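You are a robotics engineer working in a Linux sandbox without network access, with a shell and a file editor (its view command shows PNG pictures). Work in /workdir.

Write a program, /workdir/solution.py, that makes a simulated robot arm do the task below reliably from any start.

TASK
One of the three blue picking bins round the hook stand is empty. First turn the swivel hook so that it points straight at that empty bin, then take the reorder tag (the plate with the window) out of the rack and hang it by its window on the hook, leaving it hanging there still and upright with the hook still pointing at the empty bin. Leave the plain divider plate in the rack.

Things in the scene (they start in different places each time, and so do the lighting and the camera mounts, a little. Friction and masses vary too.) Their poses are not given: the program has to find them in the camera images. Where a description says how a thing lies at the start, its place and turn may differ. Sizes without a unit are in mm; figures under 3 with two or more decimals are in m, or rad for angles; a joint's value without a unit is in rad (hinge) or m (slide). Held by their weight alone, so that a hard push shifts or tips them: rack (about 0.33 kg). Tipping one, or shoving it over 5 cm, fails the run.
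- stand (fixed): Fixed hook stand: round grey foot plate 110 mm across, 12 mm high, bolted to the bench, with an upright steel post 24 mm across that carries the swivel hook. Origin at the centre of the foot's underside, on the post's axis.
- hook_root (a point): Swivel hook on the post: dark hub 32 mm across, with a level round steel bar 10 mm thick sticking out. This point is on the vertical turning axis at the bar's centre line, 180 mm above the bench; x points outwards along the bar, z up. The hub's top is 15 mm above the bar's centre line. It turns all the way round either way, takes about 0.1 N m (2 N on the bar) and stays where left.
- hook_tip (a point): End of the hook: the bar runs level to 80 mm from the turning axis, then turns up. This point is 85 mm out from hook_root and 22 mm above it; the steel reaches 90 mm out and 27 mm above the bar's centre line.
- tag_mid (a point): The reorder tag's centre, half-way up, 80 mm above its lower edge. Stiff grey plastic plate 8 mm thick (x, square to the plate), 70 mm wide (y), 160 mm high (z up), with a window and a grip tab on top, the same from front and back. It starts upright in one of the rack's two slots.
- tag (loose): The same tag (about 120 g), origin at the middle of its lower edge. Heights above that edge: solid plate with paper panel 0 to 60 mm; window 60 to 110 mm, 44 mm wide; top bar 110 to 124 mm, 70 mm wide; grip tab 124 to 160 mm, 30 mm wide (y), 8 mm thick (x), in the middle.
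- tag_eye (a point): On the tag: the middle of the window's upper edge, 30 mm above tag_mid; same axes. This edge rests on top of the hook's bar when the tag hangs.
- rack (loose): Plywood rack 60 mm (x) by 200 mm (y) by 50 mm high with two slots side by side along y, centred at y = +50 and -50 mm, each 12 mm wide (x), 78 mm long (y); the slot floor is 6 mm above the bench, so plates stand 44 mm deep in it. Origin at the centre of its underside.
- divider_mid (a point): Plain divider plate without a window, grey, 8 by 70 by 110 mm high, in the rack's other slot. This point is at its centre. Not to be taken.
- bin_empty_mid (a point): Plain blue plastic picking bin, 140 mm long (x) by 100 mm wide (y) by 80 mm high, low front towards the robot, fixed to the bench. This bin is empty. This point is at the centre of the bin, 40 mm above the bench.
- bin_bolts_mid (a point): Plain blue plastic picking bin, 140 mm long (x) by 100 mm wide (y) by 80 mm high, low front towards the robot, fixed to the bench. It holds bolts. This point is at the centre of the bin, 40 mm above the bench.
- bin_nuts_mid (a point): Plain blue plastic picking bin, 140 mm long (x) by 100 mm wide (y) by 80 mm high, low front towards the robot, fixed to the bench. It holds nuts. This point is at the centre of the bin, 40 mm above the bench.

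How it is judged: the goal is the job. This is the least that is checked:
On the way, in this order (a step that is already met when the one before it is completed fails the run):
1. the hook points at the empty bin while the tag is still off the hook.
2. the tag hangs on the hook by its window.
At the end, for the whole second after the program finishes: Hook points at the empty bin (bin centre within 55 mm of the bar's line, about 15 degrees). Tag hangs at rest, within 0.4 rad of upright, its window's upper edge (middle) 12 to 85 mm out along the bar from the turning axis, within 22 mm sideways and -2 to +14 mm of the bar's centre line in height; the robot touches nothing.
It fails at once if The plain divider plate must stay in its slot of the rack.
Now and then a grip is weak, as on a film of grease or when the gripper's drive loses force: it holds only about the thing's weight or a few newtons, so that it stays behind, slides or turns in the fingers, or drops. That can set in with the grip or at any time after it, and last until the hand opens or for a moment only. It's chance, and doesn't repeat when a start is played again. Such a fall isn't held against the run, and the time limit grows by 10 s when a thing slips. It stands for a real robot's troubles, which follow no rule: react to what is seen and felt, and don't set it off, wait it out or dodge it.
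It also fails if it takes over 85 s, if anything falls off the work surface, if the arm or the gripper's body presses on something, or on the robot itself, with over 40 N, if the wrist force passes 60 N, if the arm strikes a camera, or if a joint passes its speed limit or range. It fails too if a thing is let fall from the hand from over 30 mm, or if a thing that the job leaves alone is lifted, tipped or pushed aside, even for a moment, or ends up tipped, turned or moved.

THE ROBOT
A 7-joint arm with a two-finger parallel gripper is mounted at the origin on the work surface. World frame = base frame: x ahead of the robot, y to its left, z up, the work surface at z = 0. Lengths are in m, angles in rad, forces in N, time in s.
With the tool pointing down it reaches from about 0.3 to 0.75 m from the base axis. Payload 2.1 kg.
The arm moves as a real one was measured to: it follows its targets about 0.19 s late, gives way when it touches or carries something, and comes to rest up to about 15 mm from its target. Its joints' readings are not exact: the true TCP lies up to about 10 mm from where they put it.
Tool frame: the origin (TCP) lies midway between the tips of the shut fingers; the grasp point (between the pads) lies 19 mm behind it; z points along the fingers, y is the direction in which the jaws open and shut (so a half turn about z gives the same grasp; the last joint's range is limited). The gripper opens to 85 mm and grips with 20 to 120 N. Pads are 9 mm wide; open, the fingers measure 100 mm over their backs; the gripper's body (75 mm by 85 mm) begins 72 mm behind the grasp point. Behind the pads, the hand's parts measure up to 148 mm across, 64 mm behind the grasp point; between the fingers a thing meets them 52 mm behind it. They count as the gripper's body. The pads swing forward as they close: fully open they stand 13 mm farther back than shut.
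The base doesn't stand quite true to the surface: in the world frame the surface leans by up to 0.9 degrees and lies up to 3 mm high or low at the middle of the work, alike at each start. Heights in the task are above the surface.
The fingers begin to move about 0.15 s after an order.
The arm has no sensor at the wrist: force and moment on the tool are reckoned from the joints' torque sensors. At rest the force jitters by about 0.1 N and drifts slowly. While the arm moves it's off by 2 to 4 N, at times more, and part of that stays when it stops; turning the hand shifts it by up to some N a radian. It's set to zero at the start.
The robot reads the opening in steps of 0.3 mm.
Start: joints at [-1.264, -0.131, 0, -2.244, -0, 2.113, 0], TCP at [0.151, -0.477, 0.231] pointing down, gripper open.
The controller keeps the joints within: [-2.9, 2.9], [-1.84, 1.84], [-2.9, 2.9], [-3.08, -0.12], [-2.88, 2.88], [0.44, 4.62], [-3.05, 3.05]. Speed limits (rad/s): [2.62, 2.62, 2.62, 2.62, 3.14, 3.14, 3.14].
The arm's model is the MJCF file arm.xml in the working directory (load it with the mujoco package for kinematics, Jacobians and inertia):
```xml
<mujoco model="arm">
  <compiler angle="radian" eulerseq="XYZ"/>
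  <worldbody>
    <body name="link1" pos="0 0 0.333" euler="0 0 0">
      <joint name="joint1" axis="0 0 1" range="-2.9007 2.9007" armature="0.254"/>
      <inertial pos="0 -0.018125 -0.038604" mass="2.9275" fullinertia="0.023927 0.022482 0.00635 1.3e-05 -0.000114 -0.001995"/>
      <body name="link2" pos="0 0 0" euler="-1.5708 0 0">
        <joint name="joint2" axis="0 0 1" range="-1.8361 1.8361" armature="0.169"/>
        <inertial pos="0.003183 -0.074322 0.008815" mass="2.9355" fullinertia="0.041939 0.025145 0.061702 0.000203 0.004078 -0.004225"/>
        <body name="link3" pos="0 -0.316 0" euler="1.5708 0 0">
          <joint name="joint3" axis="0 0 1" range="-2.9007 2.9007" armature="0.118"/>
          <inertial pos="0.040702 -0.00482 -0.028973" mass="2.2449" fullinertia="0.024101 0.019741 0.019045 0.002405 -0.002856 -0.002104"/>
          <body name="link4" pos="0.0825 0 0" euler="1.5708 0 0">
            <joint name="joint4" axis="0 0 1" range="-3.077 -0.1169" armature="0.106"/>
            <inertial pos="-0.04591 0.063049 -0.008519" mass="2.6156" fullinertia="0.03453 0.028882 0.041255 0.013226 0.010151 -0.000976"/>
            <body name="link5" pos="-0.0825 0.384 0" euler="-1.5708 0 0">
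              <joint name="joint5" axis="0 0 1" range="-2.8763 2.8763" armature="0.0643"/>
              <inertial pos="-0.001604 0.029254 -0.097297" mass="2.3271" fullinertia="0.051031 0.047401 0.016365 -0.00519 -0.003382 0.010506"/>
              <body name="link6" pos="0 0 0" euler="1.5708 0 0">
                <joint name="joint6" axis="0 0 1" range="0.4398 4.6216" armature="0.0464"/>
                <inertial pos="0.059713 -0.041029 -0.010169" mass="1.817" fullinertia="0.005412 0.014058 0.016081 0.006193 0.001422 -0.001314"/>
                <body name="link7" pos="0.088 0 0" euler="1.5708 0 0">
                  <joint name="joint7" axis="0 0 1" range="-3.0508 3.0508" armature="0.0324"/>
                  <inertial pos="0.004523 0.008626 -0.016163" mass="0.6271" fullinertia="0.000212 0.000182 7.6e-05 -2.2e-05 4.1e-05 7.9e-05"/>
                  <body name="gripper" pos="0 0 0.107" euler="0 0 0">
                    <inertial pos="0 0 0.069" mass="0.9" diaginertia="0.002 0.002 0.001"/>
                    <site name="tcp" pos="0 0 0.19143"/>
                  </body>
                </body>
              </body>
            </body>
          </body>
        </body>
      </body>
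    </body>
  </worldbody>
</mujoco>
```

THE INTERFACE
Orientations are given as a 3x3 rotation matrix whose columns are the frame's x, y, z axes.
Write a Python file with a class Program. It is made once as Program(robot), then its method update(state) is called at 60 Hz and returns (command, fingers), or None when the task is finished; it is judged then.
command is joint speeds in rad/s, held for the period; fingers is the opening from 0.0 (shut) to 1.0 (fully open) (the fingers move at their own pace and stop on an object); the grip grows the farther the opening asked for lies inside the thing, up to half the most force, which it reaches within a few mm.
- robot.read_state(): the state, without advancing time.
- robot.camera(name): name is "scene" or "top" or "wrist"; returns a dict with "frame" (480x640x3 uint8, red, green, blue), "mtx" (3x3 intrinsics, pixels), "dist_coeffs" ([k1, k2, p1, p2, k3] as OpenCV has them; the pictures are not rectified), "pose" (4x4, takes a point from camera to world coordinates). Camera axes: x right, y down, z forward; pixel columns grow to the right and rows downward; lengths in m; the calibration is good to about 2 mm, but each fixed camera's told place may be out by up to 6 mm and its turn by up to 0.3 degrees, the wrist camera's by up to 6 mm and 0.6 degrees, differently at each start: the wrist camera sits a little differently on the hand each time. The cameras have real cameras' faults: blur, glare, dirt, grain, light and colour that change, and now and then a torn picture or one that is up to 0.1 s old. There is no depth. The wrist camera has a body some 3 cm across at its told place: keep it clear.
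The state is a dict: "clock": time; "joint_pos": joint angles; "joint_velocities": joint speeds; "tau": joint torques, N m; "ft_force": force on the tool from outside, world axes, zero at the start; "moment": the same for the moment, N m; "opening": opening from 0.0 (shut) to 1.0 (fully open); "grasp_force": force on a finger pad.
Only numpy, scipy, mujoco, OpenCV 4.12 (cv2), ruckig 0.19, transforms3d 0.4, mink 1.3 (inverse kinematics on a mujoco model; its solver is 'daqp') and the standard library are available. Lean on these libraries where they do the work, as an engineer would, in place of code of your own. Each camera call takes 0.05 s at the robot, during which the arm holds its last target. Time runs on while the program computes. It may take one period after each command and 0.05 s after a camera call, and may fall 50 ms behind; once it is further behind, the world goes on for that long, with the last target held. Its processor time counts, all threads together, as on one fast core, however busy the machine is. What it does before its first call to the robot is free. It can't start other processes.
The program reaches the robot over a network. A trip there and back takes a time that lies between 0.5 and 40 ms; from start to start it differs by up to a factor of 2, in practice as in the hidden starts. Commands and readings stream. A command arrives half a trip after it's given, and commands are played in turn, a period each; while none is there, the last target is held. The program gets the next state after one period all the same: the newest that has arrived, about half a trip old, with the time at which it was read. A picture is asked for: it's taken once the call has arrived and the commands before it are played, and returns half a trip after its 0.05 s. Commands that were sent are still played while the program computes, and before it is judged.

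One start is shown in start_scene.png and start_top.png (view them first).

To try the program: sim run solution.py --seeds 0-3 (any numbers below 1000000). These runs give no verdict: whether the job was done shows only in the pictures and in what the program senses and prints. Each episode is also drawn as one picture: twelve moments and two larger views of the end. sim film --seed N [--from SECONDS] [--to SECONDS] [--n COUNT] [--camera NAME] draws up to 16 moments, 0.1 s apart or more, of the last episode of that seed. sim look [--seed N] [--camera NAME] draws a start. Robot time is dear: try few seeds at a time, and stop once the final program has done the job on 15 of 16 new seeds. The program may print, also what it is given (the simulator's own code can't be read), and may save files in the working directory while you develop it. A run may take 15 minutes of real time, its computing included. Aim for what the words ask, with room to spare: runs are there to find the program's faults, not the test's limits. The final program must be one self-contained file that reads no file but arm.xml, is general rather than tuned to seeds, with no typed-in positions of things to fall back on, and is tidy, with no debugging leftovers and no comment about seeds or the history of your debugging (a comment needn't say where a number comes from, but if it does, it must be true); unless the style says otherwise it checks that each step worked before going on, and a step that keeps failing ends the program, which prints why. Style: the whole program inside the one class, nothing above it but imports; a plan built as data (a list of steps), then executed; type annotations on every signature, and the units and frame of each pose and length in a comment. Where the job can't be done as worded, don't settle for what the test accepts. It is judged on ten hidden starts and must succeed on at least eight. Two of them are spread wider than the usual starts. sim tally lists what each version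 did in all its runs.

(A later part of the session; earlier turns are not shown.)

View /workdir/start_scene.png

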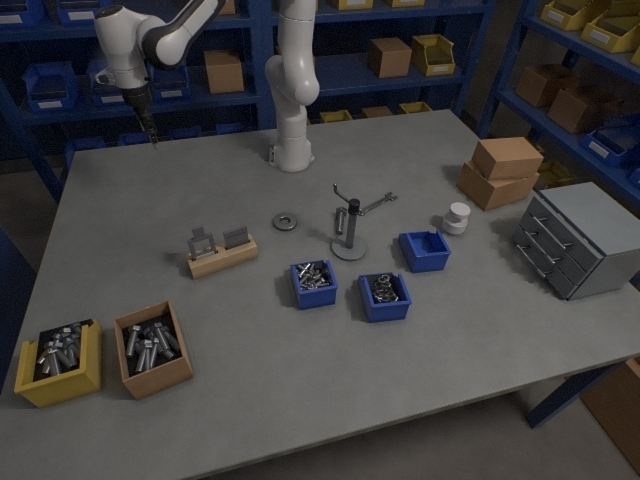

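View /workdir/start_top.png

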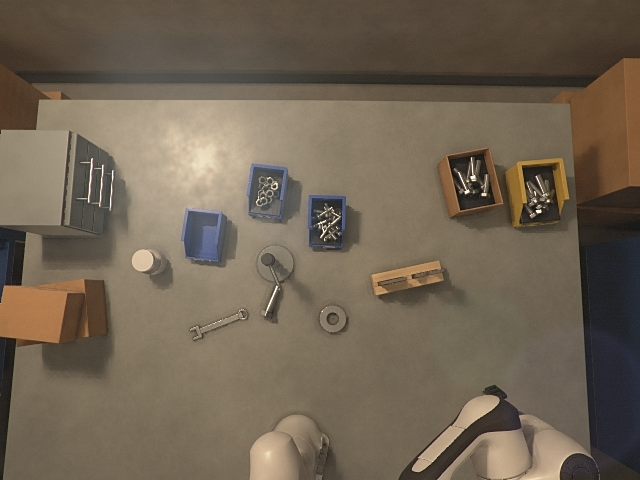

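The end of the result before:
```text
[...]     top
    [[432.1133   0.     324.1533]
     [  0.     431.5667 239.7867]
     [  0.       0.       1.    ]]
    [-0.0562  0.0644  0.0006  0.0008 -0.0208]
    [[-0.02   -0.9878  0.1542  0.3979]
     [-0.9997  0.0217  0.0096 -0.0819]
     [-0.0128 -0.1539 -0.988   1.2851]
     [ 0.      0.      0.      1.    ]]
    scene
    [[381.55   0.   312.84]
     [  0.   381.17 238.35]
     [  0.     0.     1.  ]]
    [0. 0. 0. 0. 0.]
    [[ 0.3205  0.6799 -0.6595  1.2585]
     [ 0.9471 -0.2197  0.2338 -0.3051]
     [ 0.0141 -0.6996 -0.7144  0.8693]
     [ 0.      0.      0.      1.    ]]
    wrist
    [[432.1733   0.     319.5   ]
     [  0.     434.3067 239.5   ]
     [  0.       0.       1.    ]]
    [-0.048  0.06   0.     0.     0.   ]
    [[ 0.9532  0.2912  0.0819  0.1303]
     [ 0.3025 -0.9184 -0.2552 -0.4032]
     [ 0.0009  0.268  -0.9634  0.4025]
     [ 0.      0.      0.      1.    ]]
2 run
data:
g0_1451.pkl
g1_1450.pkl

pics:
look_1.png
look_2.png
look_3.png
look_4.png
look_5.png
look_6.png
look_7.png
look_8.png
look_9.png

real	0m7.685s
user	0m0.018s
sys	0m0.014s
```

```bash
cd /workdir; cat > dev/k.py <<'E'
import numpy as np, mujoco, pickle, glob, cv2
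np.set_printoptions(precision=4,suppress=True)
m=mujoco.MjModel.from_xml_path('arm.xml'); d=mujoco.MjData(m)
def fk(q):
    d.qpos[:]=q; mujoco.mj_kinematics(m,d); T=np.eye(4); T[:3,:3]=d.site_xmat[0].reshape(3,3); T[:3,3]=d.site_xpos[0]; return T
if __name__=='__main__':
  for f in sorted(glob.glob('data/g*')):
    g=pickle.load(open(f,'rb'))
    T=fk(g['state']['joint_pos']); print(T); print(np.linalg.inv(T)@g['wrist'][0]['pose'])
  a=g['top'][0]['frame'][170:350,120:440]; b=g['scene'][0]['frame'][140:320,180:500]
  cv2.imwrite('m1.png',cv2.resize(np.vstack([a,b]),None,fx=4,fy=4,interpolation=cv2.INTER_CUBIC)[...,::-1])
E
python3 dev/k.py
```

View /workdir/m1.png

```text
[[ 0.302  -0.9533 -0.0003  0.1509]
 [-0.9533 -0.302   0.0009 -0.4765]
 [-0.001  -0.     -1.      0.2308]
 [ 0.      0.      0.      1.    ]]
[[-0.0005  0.9631  0.269  -0.0763]
 [-1.     -0.0002 -0.0009 -0.0025]
 [-0.0008 -0.269   0.9631 -0.1716]
 [ 0.      0.      0.      1.    ]]
[[ 0.302  -0.9533 -0.0003  0.1509]
 [-0.9533 -0.302   0.001  -0.4764]
 [-0.001  -0.     -1.      0.2308]
 [ 0.      0.      0.      1.    ]]
[[-0.0005  0.9631  0.269  -0.0763]
 [-1.     -0.0002 -0.001  -0.0025]
 [-0.0009 -0.269   0.9631 -0.1716]
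 [ 0.      0.      0.      1.    ]]
```

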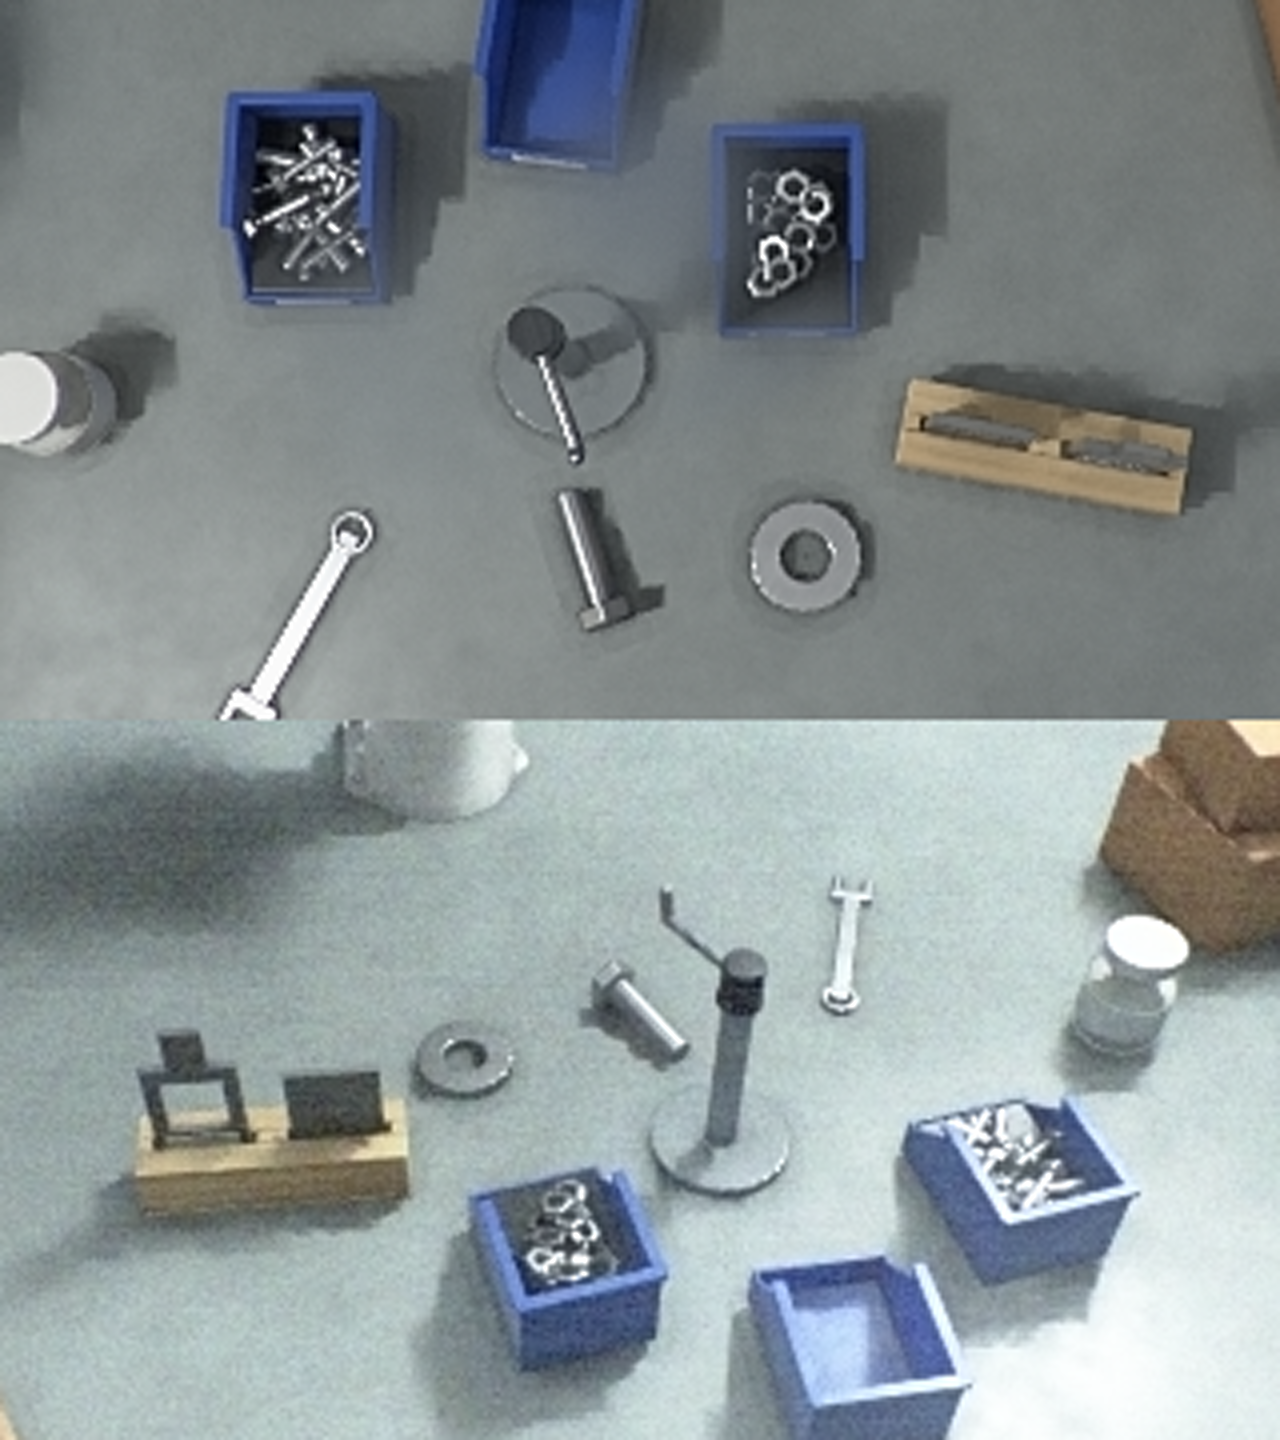

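```bash
cd /workdir; sed -i '/print(/d; /for n in (.top.,.scene.,.wrist.):$/{x;s/^/x/;/^xx$/{x;d};x}' dev/grab.py; cat > dev/grab.py <<'E'
import numpy as np, pickle, time, os
class Program:
    def __init__(s, robot):
        s.r=robot
    def update(s, st):
        d={'state':st}
        for n in ('top','scene','wrist'):
            d[n]=[s.r.camera(n) for _ in range(3)]
        name='data/g_%06d.pkl'%(int(abs(d['top'][0]['pose'][0,3])*1e8)%1000000)
        pickle.dump(d,open(name,'wb')); print(name)
        return None
E
sim run dev/grab.py --seeds 2-11 | grep -E "seed|data"; python3 - <<'E'
import pickle,glob,cv2,numpy as np
G=[pickle.load(open(f,'rb')) for f in sorted(glob.glob('data/g*'))]
t=[g['top'][0]['frame'][130:400,60:487] for g in G]
cv2.imwrite('m1.png',np.vstack([np.hstack(t[i:i+3]) for i in range(0,12,3)])[...,::-1])
t=[cv2.resize(g['wrist'][0]['frame'][280:420,100:540],None,fx=1.6,fy=1.6,interpolation=cv2.INTER_CUBIC) for g in G]
cv2.imwrite('m2.png',np.vstack([np.hstack(t[i:i+2]) for i in range(0,12,2)])[...,::-1])
E
```

View /workdir/m1.png

View /workdir/m2.png

```text
seed 2: ran (1.77 s)
    data/g_937535.pkl
seed 3: ran (1.78 s)
    data/g_241014.pkl
seed 4: ran (1.78 s)
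    data/g_898911.pkl
seed 5: ran (1.78 s)
    data/g_780814.pkl
seed 6: ran (1.79 s)
    data/g_498884.pkl
seed 7: ran (1.77 s)
    data/g_460580.pkl
seed 8: ran (1.77 s)
    data/g_983792.pkl
seed 9: ran (1.78 s)
    data/g_830746.pkl
seed 10: ran (1.78 s)
    data/g_478318.pkl
seed 11: ran (1.78 s)
    data/g_494044.pkl
```

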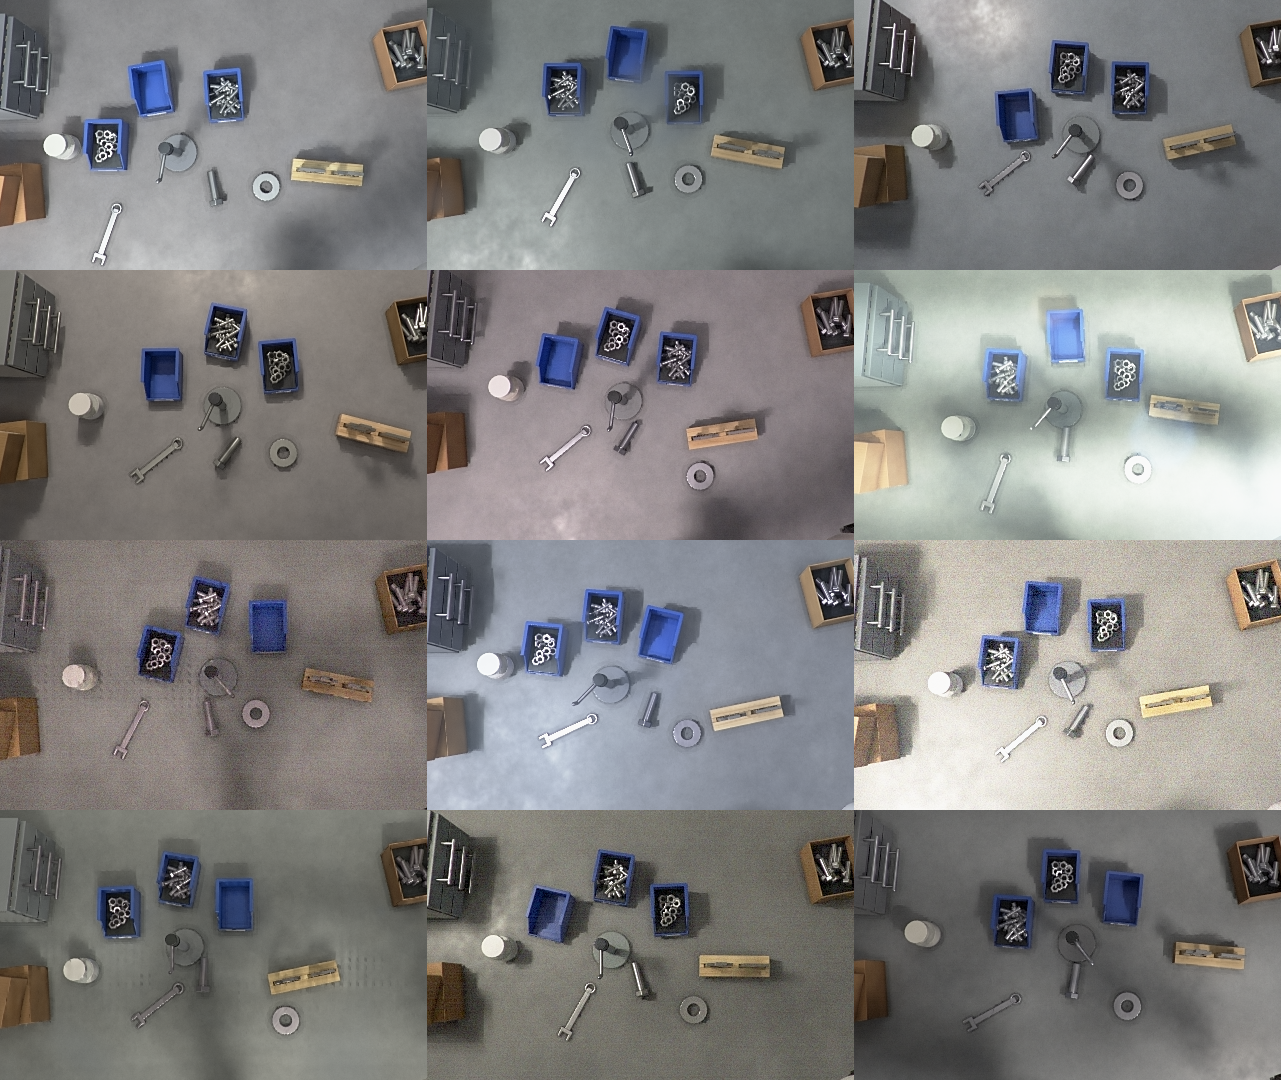

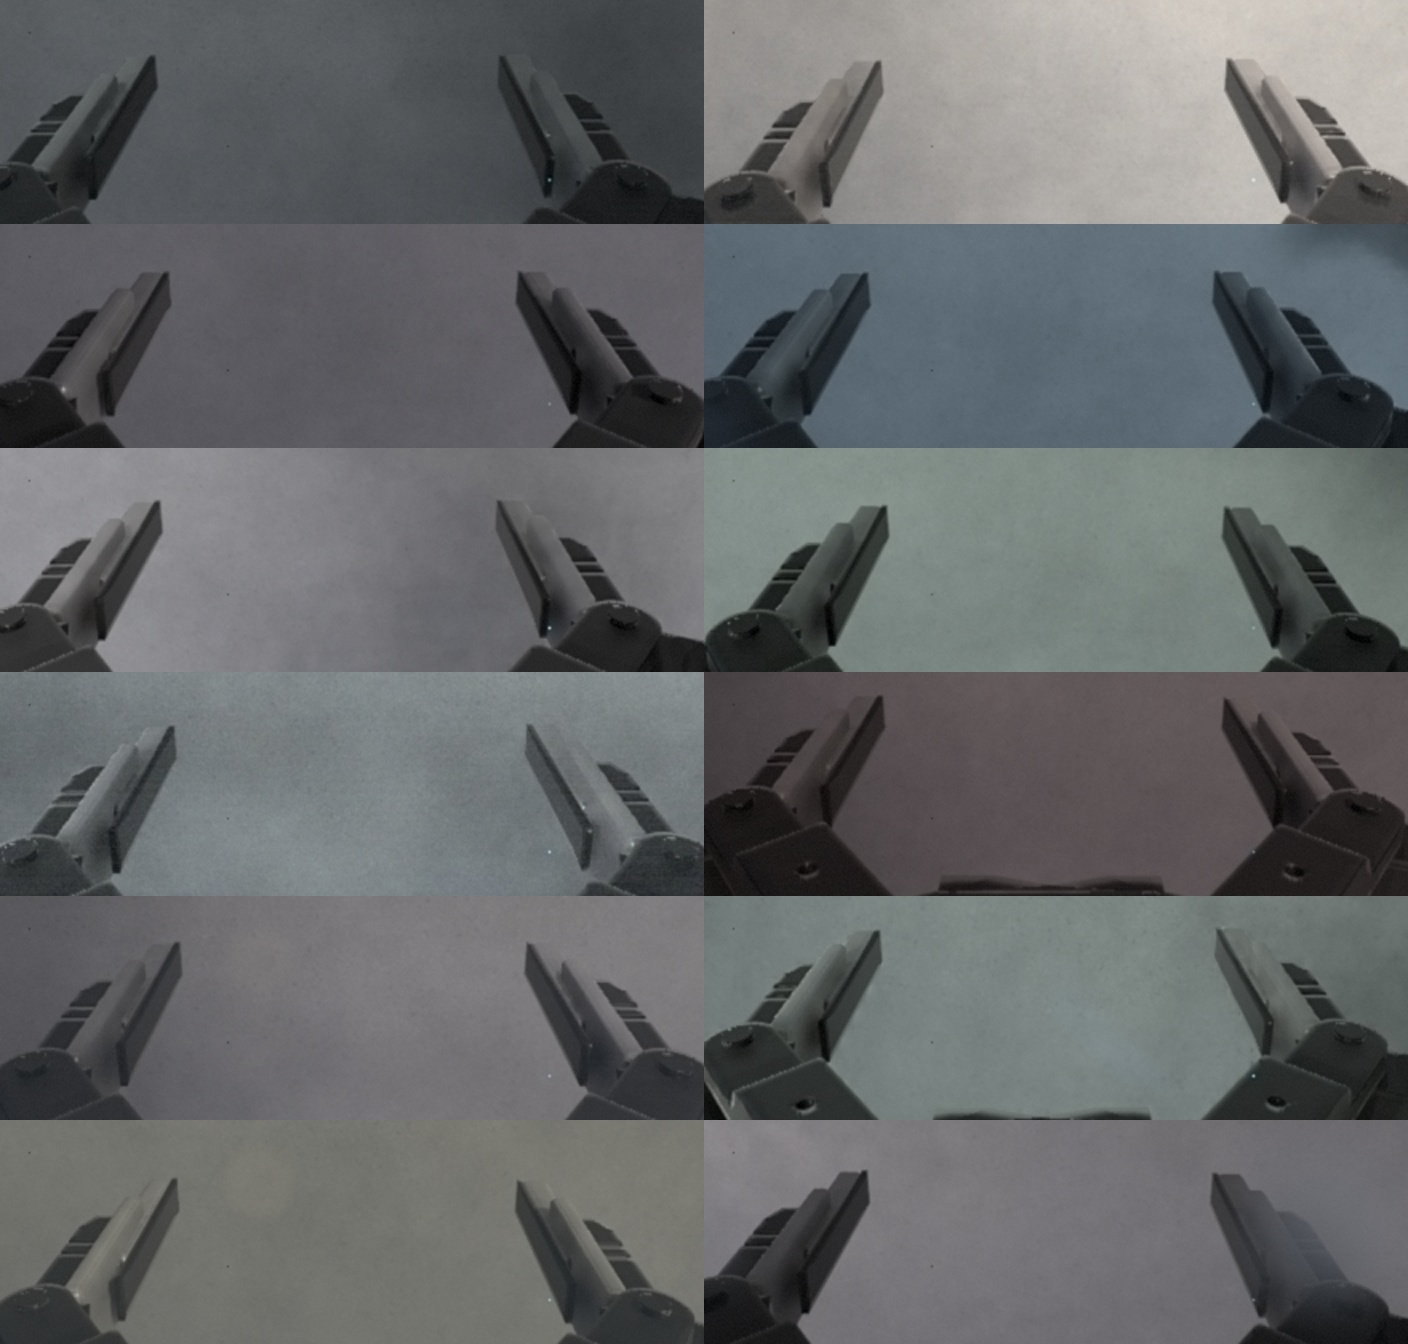

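```bash
cd /workdir; cat > dev/vis.py <<'E'
import numpy as np, cv2, pickle, glob, time
from scipy.spatial.transform import Rotation as Rot
np.set_printoptions(precision=4,suppress=True,linewidth=160)
class View:
    def __init__(s, shots, pose=None):
        sh=shots[-1]
        f=np.median(np.stack([x['frame'] for x in shots]),axis=0).astype(np.float32) if len(shots)>1 else sh['frame'].astype(np.float32)
        s.K=np.array(sh['mtx']); s.pose=np.array(sh['pose']) if pose is None else pose
        s.rgb=cv2.undistort(f,s.K,np.array(sh['dist_coeffs']))
        s.log=np.log(cv2.GaussianBlur(s.rgb,(0,0),0.8)+20)
        gx=cv2.Sobel(s.log,cv2.CV_32F,1,0); gy=cv2.Sobel(s.log,cv2.CV_32F,0,1)
        xx,yy,xy=[cv2.transform(a,np.ones((1,3))) for a in (gx*gx,gy*gy,gx*gy)]
        e=xx+yy
        den=cv2.GaussianBlur(e,(0,0),2.5)+6*np.median(e[::4,::4])+1e-3
        s.f=np.dstack([xx-yy,2*xy])/den[...,None]
        s.f/=np.sqrt(np.hypot(s.f[...,0],s.f[...,1])+0.3)[...,None]
        s.c={0:s.f}
    def field(s,b):
        if b not in s.c: s.c[b]=cv2.GaussianBlur(s.f,(0,0),b)
        return s.c[b]
    def proj(s,P):
        c=(P-s.pose[:3,3])@s.pose[:3,:3]
        return (c[...,:2]/c[...,2:]*np.diag(s.K)[:2]+s.K[:2,2]).astype(np.float32)
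def prism(poly,a,b,side,smooth=False):
    a=np.array(a,float);b=np.array(b,float);w=(b-a)/np.linalg.norm(b-a);u=np.array(side,float);v=np.cross(w,u)
    p=np.array(poly,float); ring=p[:,:1]*u+p[:,1:]*v
    return ring+a,ring+b,smooth
def rod(r,a,b,side):
    t=np.linspace(0,2*np.pi,32,endpoint=False)
    return prism(r*np.c_[np.cos(t),np.sin(t)],a,b,side,True)
def box(hx,hy,z0,z1,y=0):
    return prism([(hx,hy),(-hx,hy),(-hx,-hy),(hx,-hy)],(0,y,z0),(0,y,z1),(1,0,0))
def outline(parts,eye,step):
    A=[];B=[]
    for lo,hi,smooth,caps in parts:
        w=hi[0]-lo[0]; nx=np.roll(lo,-1,0); n=np.cross(nx-lo,w)
        face=((eye-lo)*n).sum(1)>0; prev=np.roll(face,1)
        m=face!=prev if smooth else face|prev
        A.append(lo[m]);B.append(hi[m])
        for k,(r,sg) in enumerate(((lo,-1),(hi,1))):
            if caps[k]:
                m=face|(sg*(eye-r[0])@w>0)
                A.append(r[m]);B.append(np.roll(r,-1,0)[m])
    A=np.vstack(A);B=np.vstack(B);L=np.linalg.norm(B-A,axis=1);c=np.r_[0,np.cumsum(L)]
    t=np.arange(step/2,c[-1],step);i=np.searchsorted(c,t)-1;T=((B-A)/L[:,None])[i]
    return A[i]+T*(t-c[i])[:,None],T
def mats(X):
    return Rot.from_euler('ZYX',X[:,3:6]).as_matrix()
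def score(views,parts,X,blur=0,step=0.004):
    X=np.atleast_2d(X);R=mats(X);mid=np.median(X,0);Rm=mats(mid[None])[0];tot=0
    for v in views:
        P,T=outline(parts,(v.pose[:3,3]-mid[:3])@Rm,step)
        a=v.proj(P@R.transpose(0,2,1)+X[:,None,:3]);d=v.proj((P+0.002*T)@R.transpose(0,2,1)+X[:,None,:3])-a
        f=cv2.remap(v.field(blur),a,None,cv2.INTER_LINEAR)
        L=np.hypot(d[...,0],d[...,1])+1e-6
        tot=tot+((f[...,0]*(d[...,1]**2-d[...,0]**2)-f[...,1]*2*d[...,0]*d[...,1])/L).sum(1)/L.sum(1)
    return tot/len(views)
rng=np.random.default_rng(0)
def refine(views,parts,x,sig,blurs=(3,2,2,1,1,0,0,0),n=120,step=0.004):
    x=np.array(x,float);sig=np.array(sig,float)
    for b in blurs:
        X=x+rng.normal(size=(n,6))*sig;X[0]=x
        s=score(views,parts,X,b,step);el=X[np.argsort(-s)[:10]]
        x=el[:5].mean(0);sig=0.3*sig+0.7*el.std(0)
    return x,score(views,parts,x,0,step)[0]
def draw(v,parts,x,img,k=1,col=(255,0,0),step=0.004):
    R=mats(x[None])[0];P,T=outline(parts,(v.pose[:3,3]-x[:3])@R,step)
    for p in v.proj(P@R.T+x[:3]): cv2.circle(img,(int((p[0]+.5)*k),int((p[1]+.5)*k)),1,col,-1)
X_=(1,0,0);Y_=(0,1,0)
STAND=[rod(.055,(0,0,0),(0,0,.012),X_)+((0,1),),rod(.012,(0,0,.012),(0,0,.16),X_)+((0,0),),rod(.016,(0,0,.16),(0,0,.195),X_)+((1,1),)]
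HOOK=[rod(.005,(.018,0,.18),(.08,0,.18),Y_)+((0,0),),rod(.005,(.08,0,.18),(.085,0,.204),Y_)+((0,0),)]
RACK=[box(.03,.1,0,.05)+((1,1),)]
BIN=[box(.07,.05,0,.08)+((0,1),)]
TAG=[prism([(.035,.044),(.035,.124),(.015,.124),(.015,.16),(-.015,.16),(-.015,.124),(-.035,.124),(-.035,.044)],(-.004,0,0),(.004,0,0),Y_)+((1,1),),
     prism([(.022,.06),(-.022,.06),(-.022,.11),(.022,.11)],(-.004,0,0),(.004,0,0),Y_)+((1,1),)]
def plan_map(v,z,res=.005):
    x,y=np.meshgrid(np.arange(0.1,1.0,res),np.arange(-.8,.8,res),indexing='ij')
    P=np.dstack([x,y,np.full_like(x,z)])
    return P,cv2.remap(v.log,v.proj(P),None,cv2.INTER_LINEAR)
def rects(m,P,size,hole,n,reach,res=.005):
    g=np.arange(-26,27)*res;x,y=np.meshgrid(g,g,indexing='ij');ang=np.arange(-np.pi/2,np.pi/2,np.pi/18);S=[]
    for a in ang:
        d=np.maximum(abs(x*np.cos(a)+y*np.sin(a))-size[0]/2,abs(-x*np.sin(a)+y*np.cos(a))-size[1]/2)
        i=(d<0)&(d>-hole);o=(d>0.008)&(d<0.025)
        S.append(cv2.filter2D(m,-1,(i/i.sum()-1.5*o/o.sum()).astype(np.float32)))
    S=np.array(S);b=S.max(0);b[np.hypot(P[...,0],P[...,1])>reach]=-9;out=[]
    for _ in range(n):
        i=np.unravel_index(b.argmax(),b.shape);out.append((np.r_[P[i][:2],0,ang[S[:,i[0],i[1]].argmax()],0,0],b[i]))
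        b[np.linalg.norm(P-P[i],axis=2)<.1]=-9
    return out
def coarse(top,scene,verbose=False):
    P,L=plan_map(top,.055);c=L[...,2]-L[...,0];c-=np.median(c)
    blue=np.clip(c/.35,0,1);wood=np.clip(-c/.25,0,1)
    bins=rects(blue,P,(.14,.1),.02,4,.95);racks=rects(wood,P,(.06,.2),.02,2,.8)
    fill=[]
    for x,_ in bins[:3]:
        m=np.linalg.norm(P[...,:2]-x[:2],axis=2)<.03;fill.append((blue[m].mean(),L[m].mean(1).std()))
    cen=np.mean([b[0][:2] for b in bins[:3]],0)
    g=np.arange(-.26,.26,.006);X=np.zeros((len(g)**2,6));X[:,:2]=cen+np.dstack(np.meshgrid(g,g)).reshape(-1,2)
    D=np.array([np.linalg.norm(X[:,:2]-b[0][:2],axis=1) for b in bins[:3]]);X=X[(D.min(0)>.1)&(D.max(0)<.33)]
    s=score([top,scene],STAND,X,1.5,.008);st=X[s.argmax()];s2=s[np.linalg.norm(X-st,axis=1)>.03].max()
    st,ss=refine([top,scene],STAND,st,[.004,.004,.003,0,0,0],(1,1,0,0))
    X=np.tile(st,(90,1));X[:,3]=np.linspace(-np.pi,np.pi,90,endpoint=False);h=score([top,scene],HOOK,X,0);st=X[h.argmax()]
    rk,rs=refine([top,scene],RACK,racks[0][0],[.005,.005,.003,.05,0,0],(2,1,1,0,0))
    tags=[]
    for sg in (1,-1):
        x=rk+np.r_[sg*.05*np.array([-np.sin(rk[3]),np.cos(rk[3])]),.006,0,0,0]
        tags.append(refine([scene],TAG,x,[.003,.003,0.001,0,0,0],(1,0,0)))
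    if verbose:
        print('bins',np.array([b[1] for b in bins]),np.array(fill).T.round(2).tolist(),'rack',np.array([r[1] for r in racks]),'stand',np.array([s.max(),s2,ss,h.max()]),'tag',np.array([t[1] for t in tags]))
        print('    ',st[:4],rk[:4],[(round(np.linalg.norm((b[0]-st)[:2]),3),round(np.degrees(np.arctan2(*(b[0]-st)[1::-1])))) for b in bins[:3]])
    return dict(bins=[b[0] for b in bins[:3]],empty=bins[int(np.argmax([f[0] for f in fill]))][0],stand=st,rack=rk,tag=max(tags,key=lambda t:t[1])[0])
if __name__=='__main__':
    ims=[]
    for f in sorted(glob.glob('data/g*')):
        g=pickle.load(open(f,'rb'));t=time.time();top=View(g['top']);sc=View(g['scene']);r=coarse(top,sc,True);print(time.time()-t)
        o=[]
        for v,(y,x) in ((top,(150,130)),(sc,(140,170))):
            im=cv2.resize(v.rgb,None,fx=1.5,fy=1.5).clip(0,255).astype(np.uint8)
            draw(v,STAND+HOOK,r['stand'],im,1.5,step=.01);draw(v,RACK,r['rack'],im,1.5,step=.01);draw(v,TAG,r['tag'],im,1.5,(0,255,0),.01);draw(v,BIN,r['empty'],im,1.5,step=.01)
            o.append(im[int(y*1.5):int(y*1.5)+270,int(x*1.5):int(x*1.5)+480])
        ims.append(np.hstack(o))
    cv2.imwrite('m1.png',np.vstack([np.hstack(ims[i:i+2]) for i in range(0,12,2)])[...,::-1])
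E
python3 dev/vis.py
```

View /workdir/m1.png

```text
bins [0.6144 0.606  0.4837 0.1996] [[0.12999999523162842, 1.0, 0.1599999964237213], [0.36000001430511475, 0.1899999976158142, 0.23999999463558197]] rack [0.8857 0.3548] stand [0.461  0.2115 0.8059 0.5683] tag [0.0621 0.4321]
     [ 0.4751  0.1822 -0.0085  3.002 ] [ 0.4088 -0.2433  0.007  -0.108 ] [(np.float64(0.214), 76), (np.float64(0.205), 22), (np.float64(0.215), -40)]
0.3587808609008789
bins [0.6239 0.5306 0.3879 0.1484] [[1.0, 0.23000000417232513, 0.10000000149011612], [0.23999999463558197, 0.47999998927116394, 0.2800000011920929]] rack [0.8996 0.362 ] stand [0.4049 0.1332 0.6041 0.6519] tag [0.3277 0.8148]
     [ 0.5405  0.0901  0.0067 -2.7925] [ 0.4763 -0.243  -0.0076 -0.1952] [(np.float64(0.225), 4), (np.float64(0.242), 52), (np.float64(0.182), -59)]
0.3475220203399658
bins [0.8199 0.4477 0.4475 0.1843] [[1.0, 0.009999999776482582, 0.05000000074505806], [0.25, 0.46000000834465027, 0.44999998807907104]] rack [0.8911 0.3302] stand [0.4576 0.2032 0.7241 0.6754] tag [0.7268 0.2575]
     [0.504  0.0526 0.0008 2.5133] [ 0.4854 -0.2918 -0.0069  0.2356] [(np.float64(0.188), 76), (np.float64(0.209), -39), (np.float64(0.223), 7)]
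0.33637118339538574
bins [0.7385 0.5053 0.4476 0.1948] [[1.0, 0.009999999776482582, 0.10000000149011612], [0.25, 0.30000001192092896, 0.47999998927116394]] rack [0.8332 0.3418] stand [0.507  0.1679 0.7669 0.4552] tag [0.7162 0.2675]
     [0.5177 0.066  0.0018 2.7925] [ 0.449  -0.3669  0.0024 -0.2252] [(np.float64(0.188), 64), (np.float64(0.203), -55), (np.float64(0.242), -1)]
0.3394801616668701
bins [0.6603 0.4978 0.4977 0.1583] [[1.0, 0.1599999964237213, 0.12999999523162842], [0.15000000596046448, 0.4300000071525574, 0.25]] rack [0.9093 0.3709] stand [0.4645 0.1855 0.76   0.529 ] tag [0.766  0.4262]
     [ 0.5075  0.1154  0.0003 -3.1416] [ 0.4146 -0.1798 -0.0068  0.173 ] [(np.float64(0.214), 60), (np.float64(0.208), 3), (np.float64(0.202), -53)]
0.3568720817565918
bins [0.7957 0.522  0.4538 0.1403] [[1.0, 0.2199999988079071, 0.11999999731779099], [0.019999999552965164, 0.20000000298023224, 0.1899999976158142]] rack [0.4582 0.3301] stand [0.4032 0.1463 0.6299 0.5038] tag [0.9154 0.4371]
     [ 0.511   0.1014 -0.0011  2.4435] [ 0.5017 -0.2524 -0.0092 -0.1427] [(np.float64(0.214), -2), (np.float64(0.213), 54), (np.float64(0.207), -61)]
0.3346714973449707
bins [0.8563 0.5172 0.4576 0.1762] [[1.0, 0.07999999821186066, 0.10000000149011612], [0.029999999329447746, 0.3199999928474426, 0.2800000011920929]] rack [0.8694 0.3536] stand [0.419  0.146  0.6861 0.7306] tag [0.8326 0.4224]
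     [ 0.5204  0.051  -0.0041 -2.3736] [ 0.4997 -0.2951 -0.0083 -0.1835] [(np.float64(0.206), -45), (np.float64(0.174), 70), (np.float64(0.212), 9)]
0.34972167015075684
bins [0.7685 0.4725 0.4166 0.1608] [[1.0, 0.09000000357627869, 0.2199999988079071], [0.1599999964237213, 0.3199999928474426, 0.38999998569488525]] rack [0.9033 0.3599] stand [0.4979 0.1743 0.7212 0.4358] tag [0.8289 0.4058]
     [0.4908 0.1503 0.0024 2.3736] [ 0.4003 -0.2364 -0.0039  0.1879] [(np.float64(0.201), -46), (np.float64(0.23), 56), (np.float64(0.225), 5)]
0.34192705154418945
bins [0.709  0.6149 0.5022 0.1429] [[1.0, 0.18000000715255737, 0.20999999344348907], [0.23000000417232513, 0.3100000023841858, 0.25999999046325684]] rack [0.7085 0.3785] stand [0.4582 0.1474 0.689  0.5267] tag [0.4231 0.8723]
     [ 0.5223  0.0726  0.0089 -2.7227] [ 0.4494 -0.2366  0.004   0.14  ] [(np.float64(0.225), 19), (np.float64(0.197), -37), (np.float64(0.206), 74)]
0.3394768238067627
bins [0.8042 0.6156 0.5056 0.1896] [[1.0, 0.10000000149011612, 0.2199999988079071], [0.03999999910593033, 0.3700000047683716, 0.41999998688697815]] rack [0.8489 0.3623] stand [0.4485 0.128  0.7113 0.3759] tag [0.7416 0.4096]
     [ 0.518   0.1732  0.004  -3.0718] [ 0.4318 -0.1778 -0.0006  0.2207] [(np.float64(0.195), -49), (np.float64(0.227), 58), (np.float64(0.228), 4)]
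0.3333301544189453
bins [0.6812 0.5445 0.462  0.1687] [[1.0, 0.05000000074505806, 0.10000000149011612], [0.25999999046325684, 0.3499999940395355, 0.47999998927116394]] rack [0.9123 0.3458] stand [0.4817 0.1635 0.8722 0.4232] tag [0.7513 0.3517]
     [ 0.5097  0.1494  0.0067 -2.9322] [ 0.4668 -0.2089  0.0013  0.0103] [(np.float64(0.202), 60), (np.float64(0.208), -55), (np.float64(0.236), -2)]
0.33530664443969727
bins [0.8159 0.494  0.4578 0.1891] [[1.0, 0.10999999940395355, 0.05000000074505806], [0.17000000178813934, 0.23999999463558197, 0.36000001430511475]] rack [0.7788 0.3455] stand [0.3878 0.1396 0.7097 0.6906] tag [0.8517 0.3982]
     [ 0.5282  0.0286 -0.0078 -2.4435] [ 0.4963 -0.3581 -0.0143 -0.0703] [(np.float64(0.181), -45), (np.float64(0.189), 74), (np.float64(0.199), 15)]
0.3531508445739746
```

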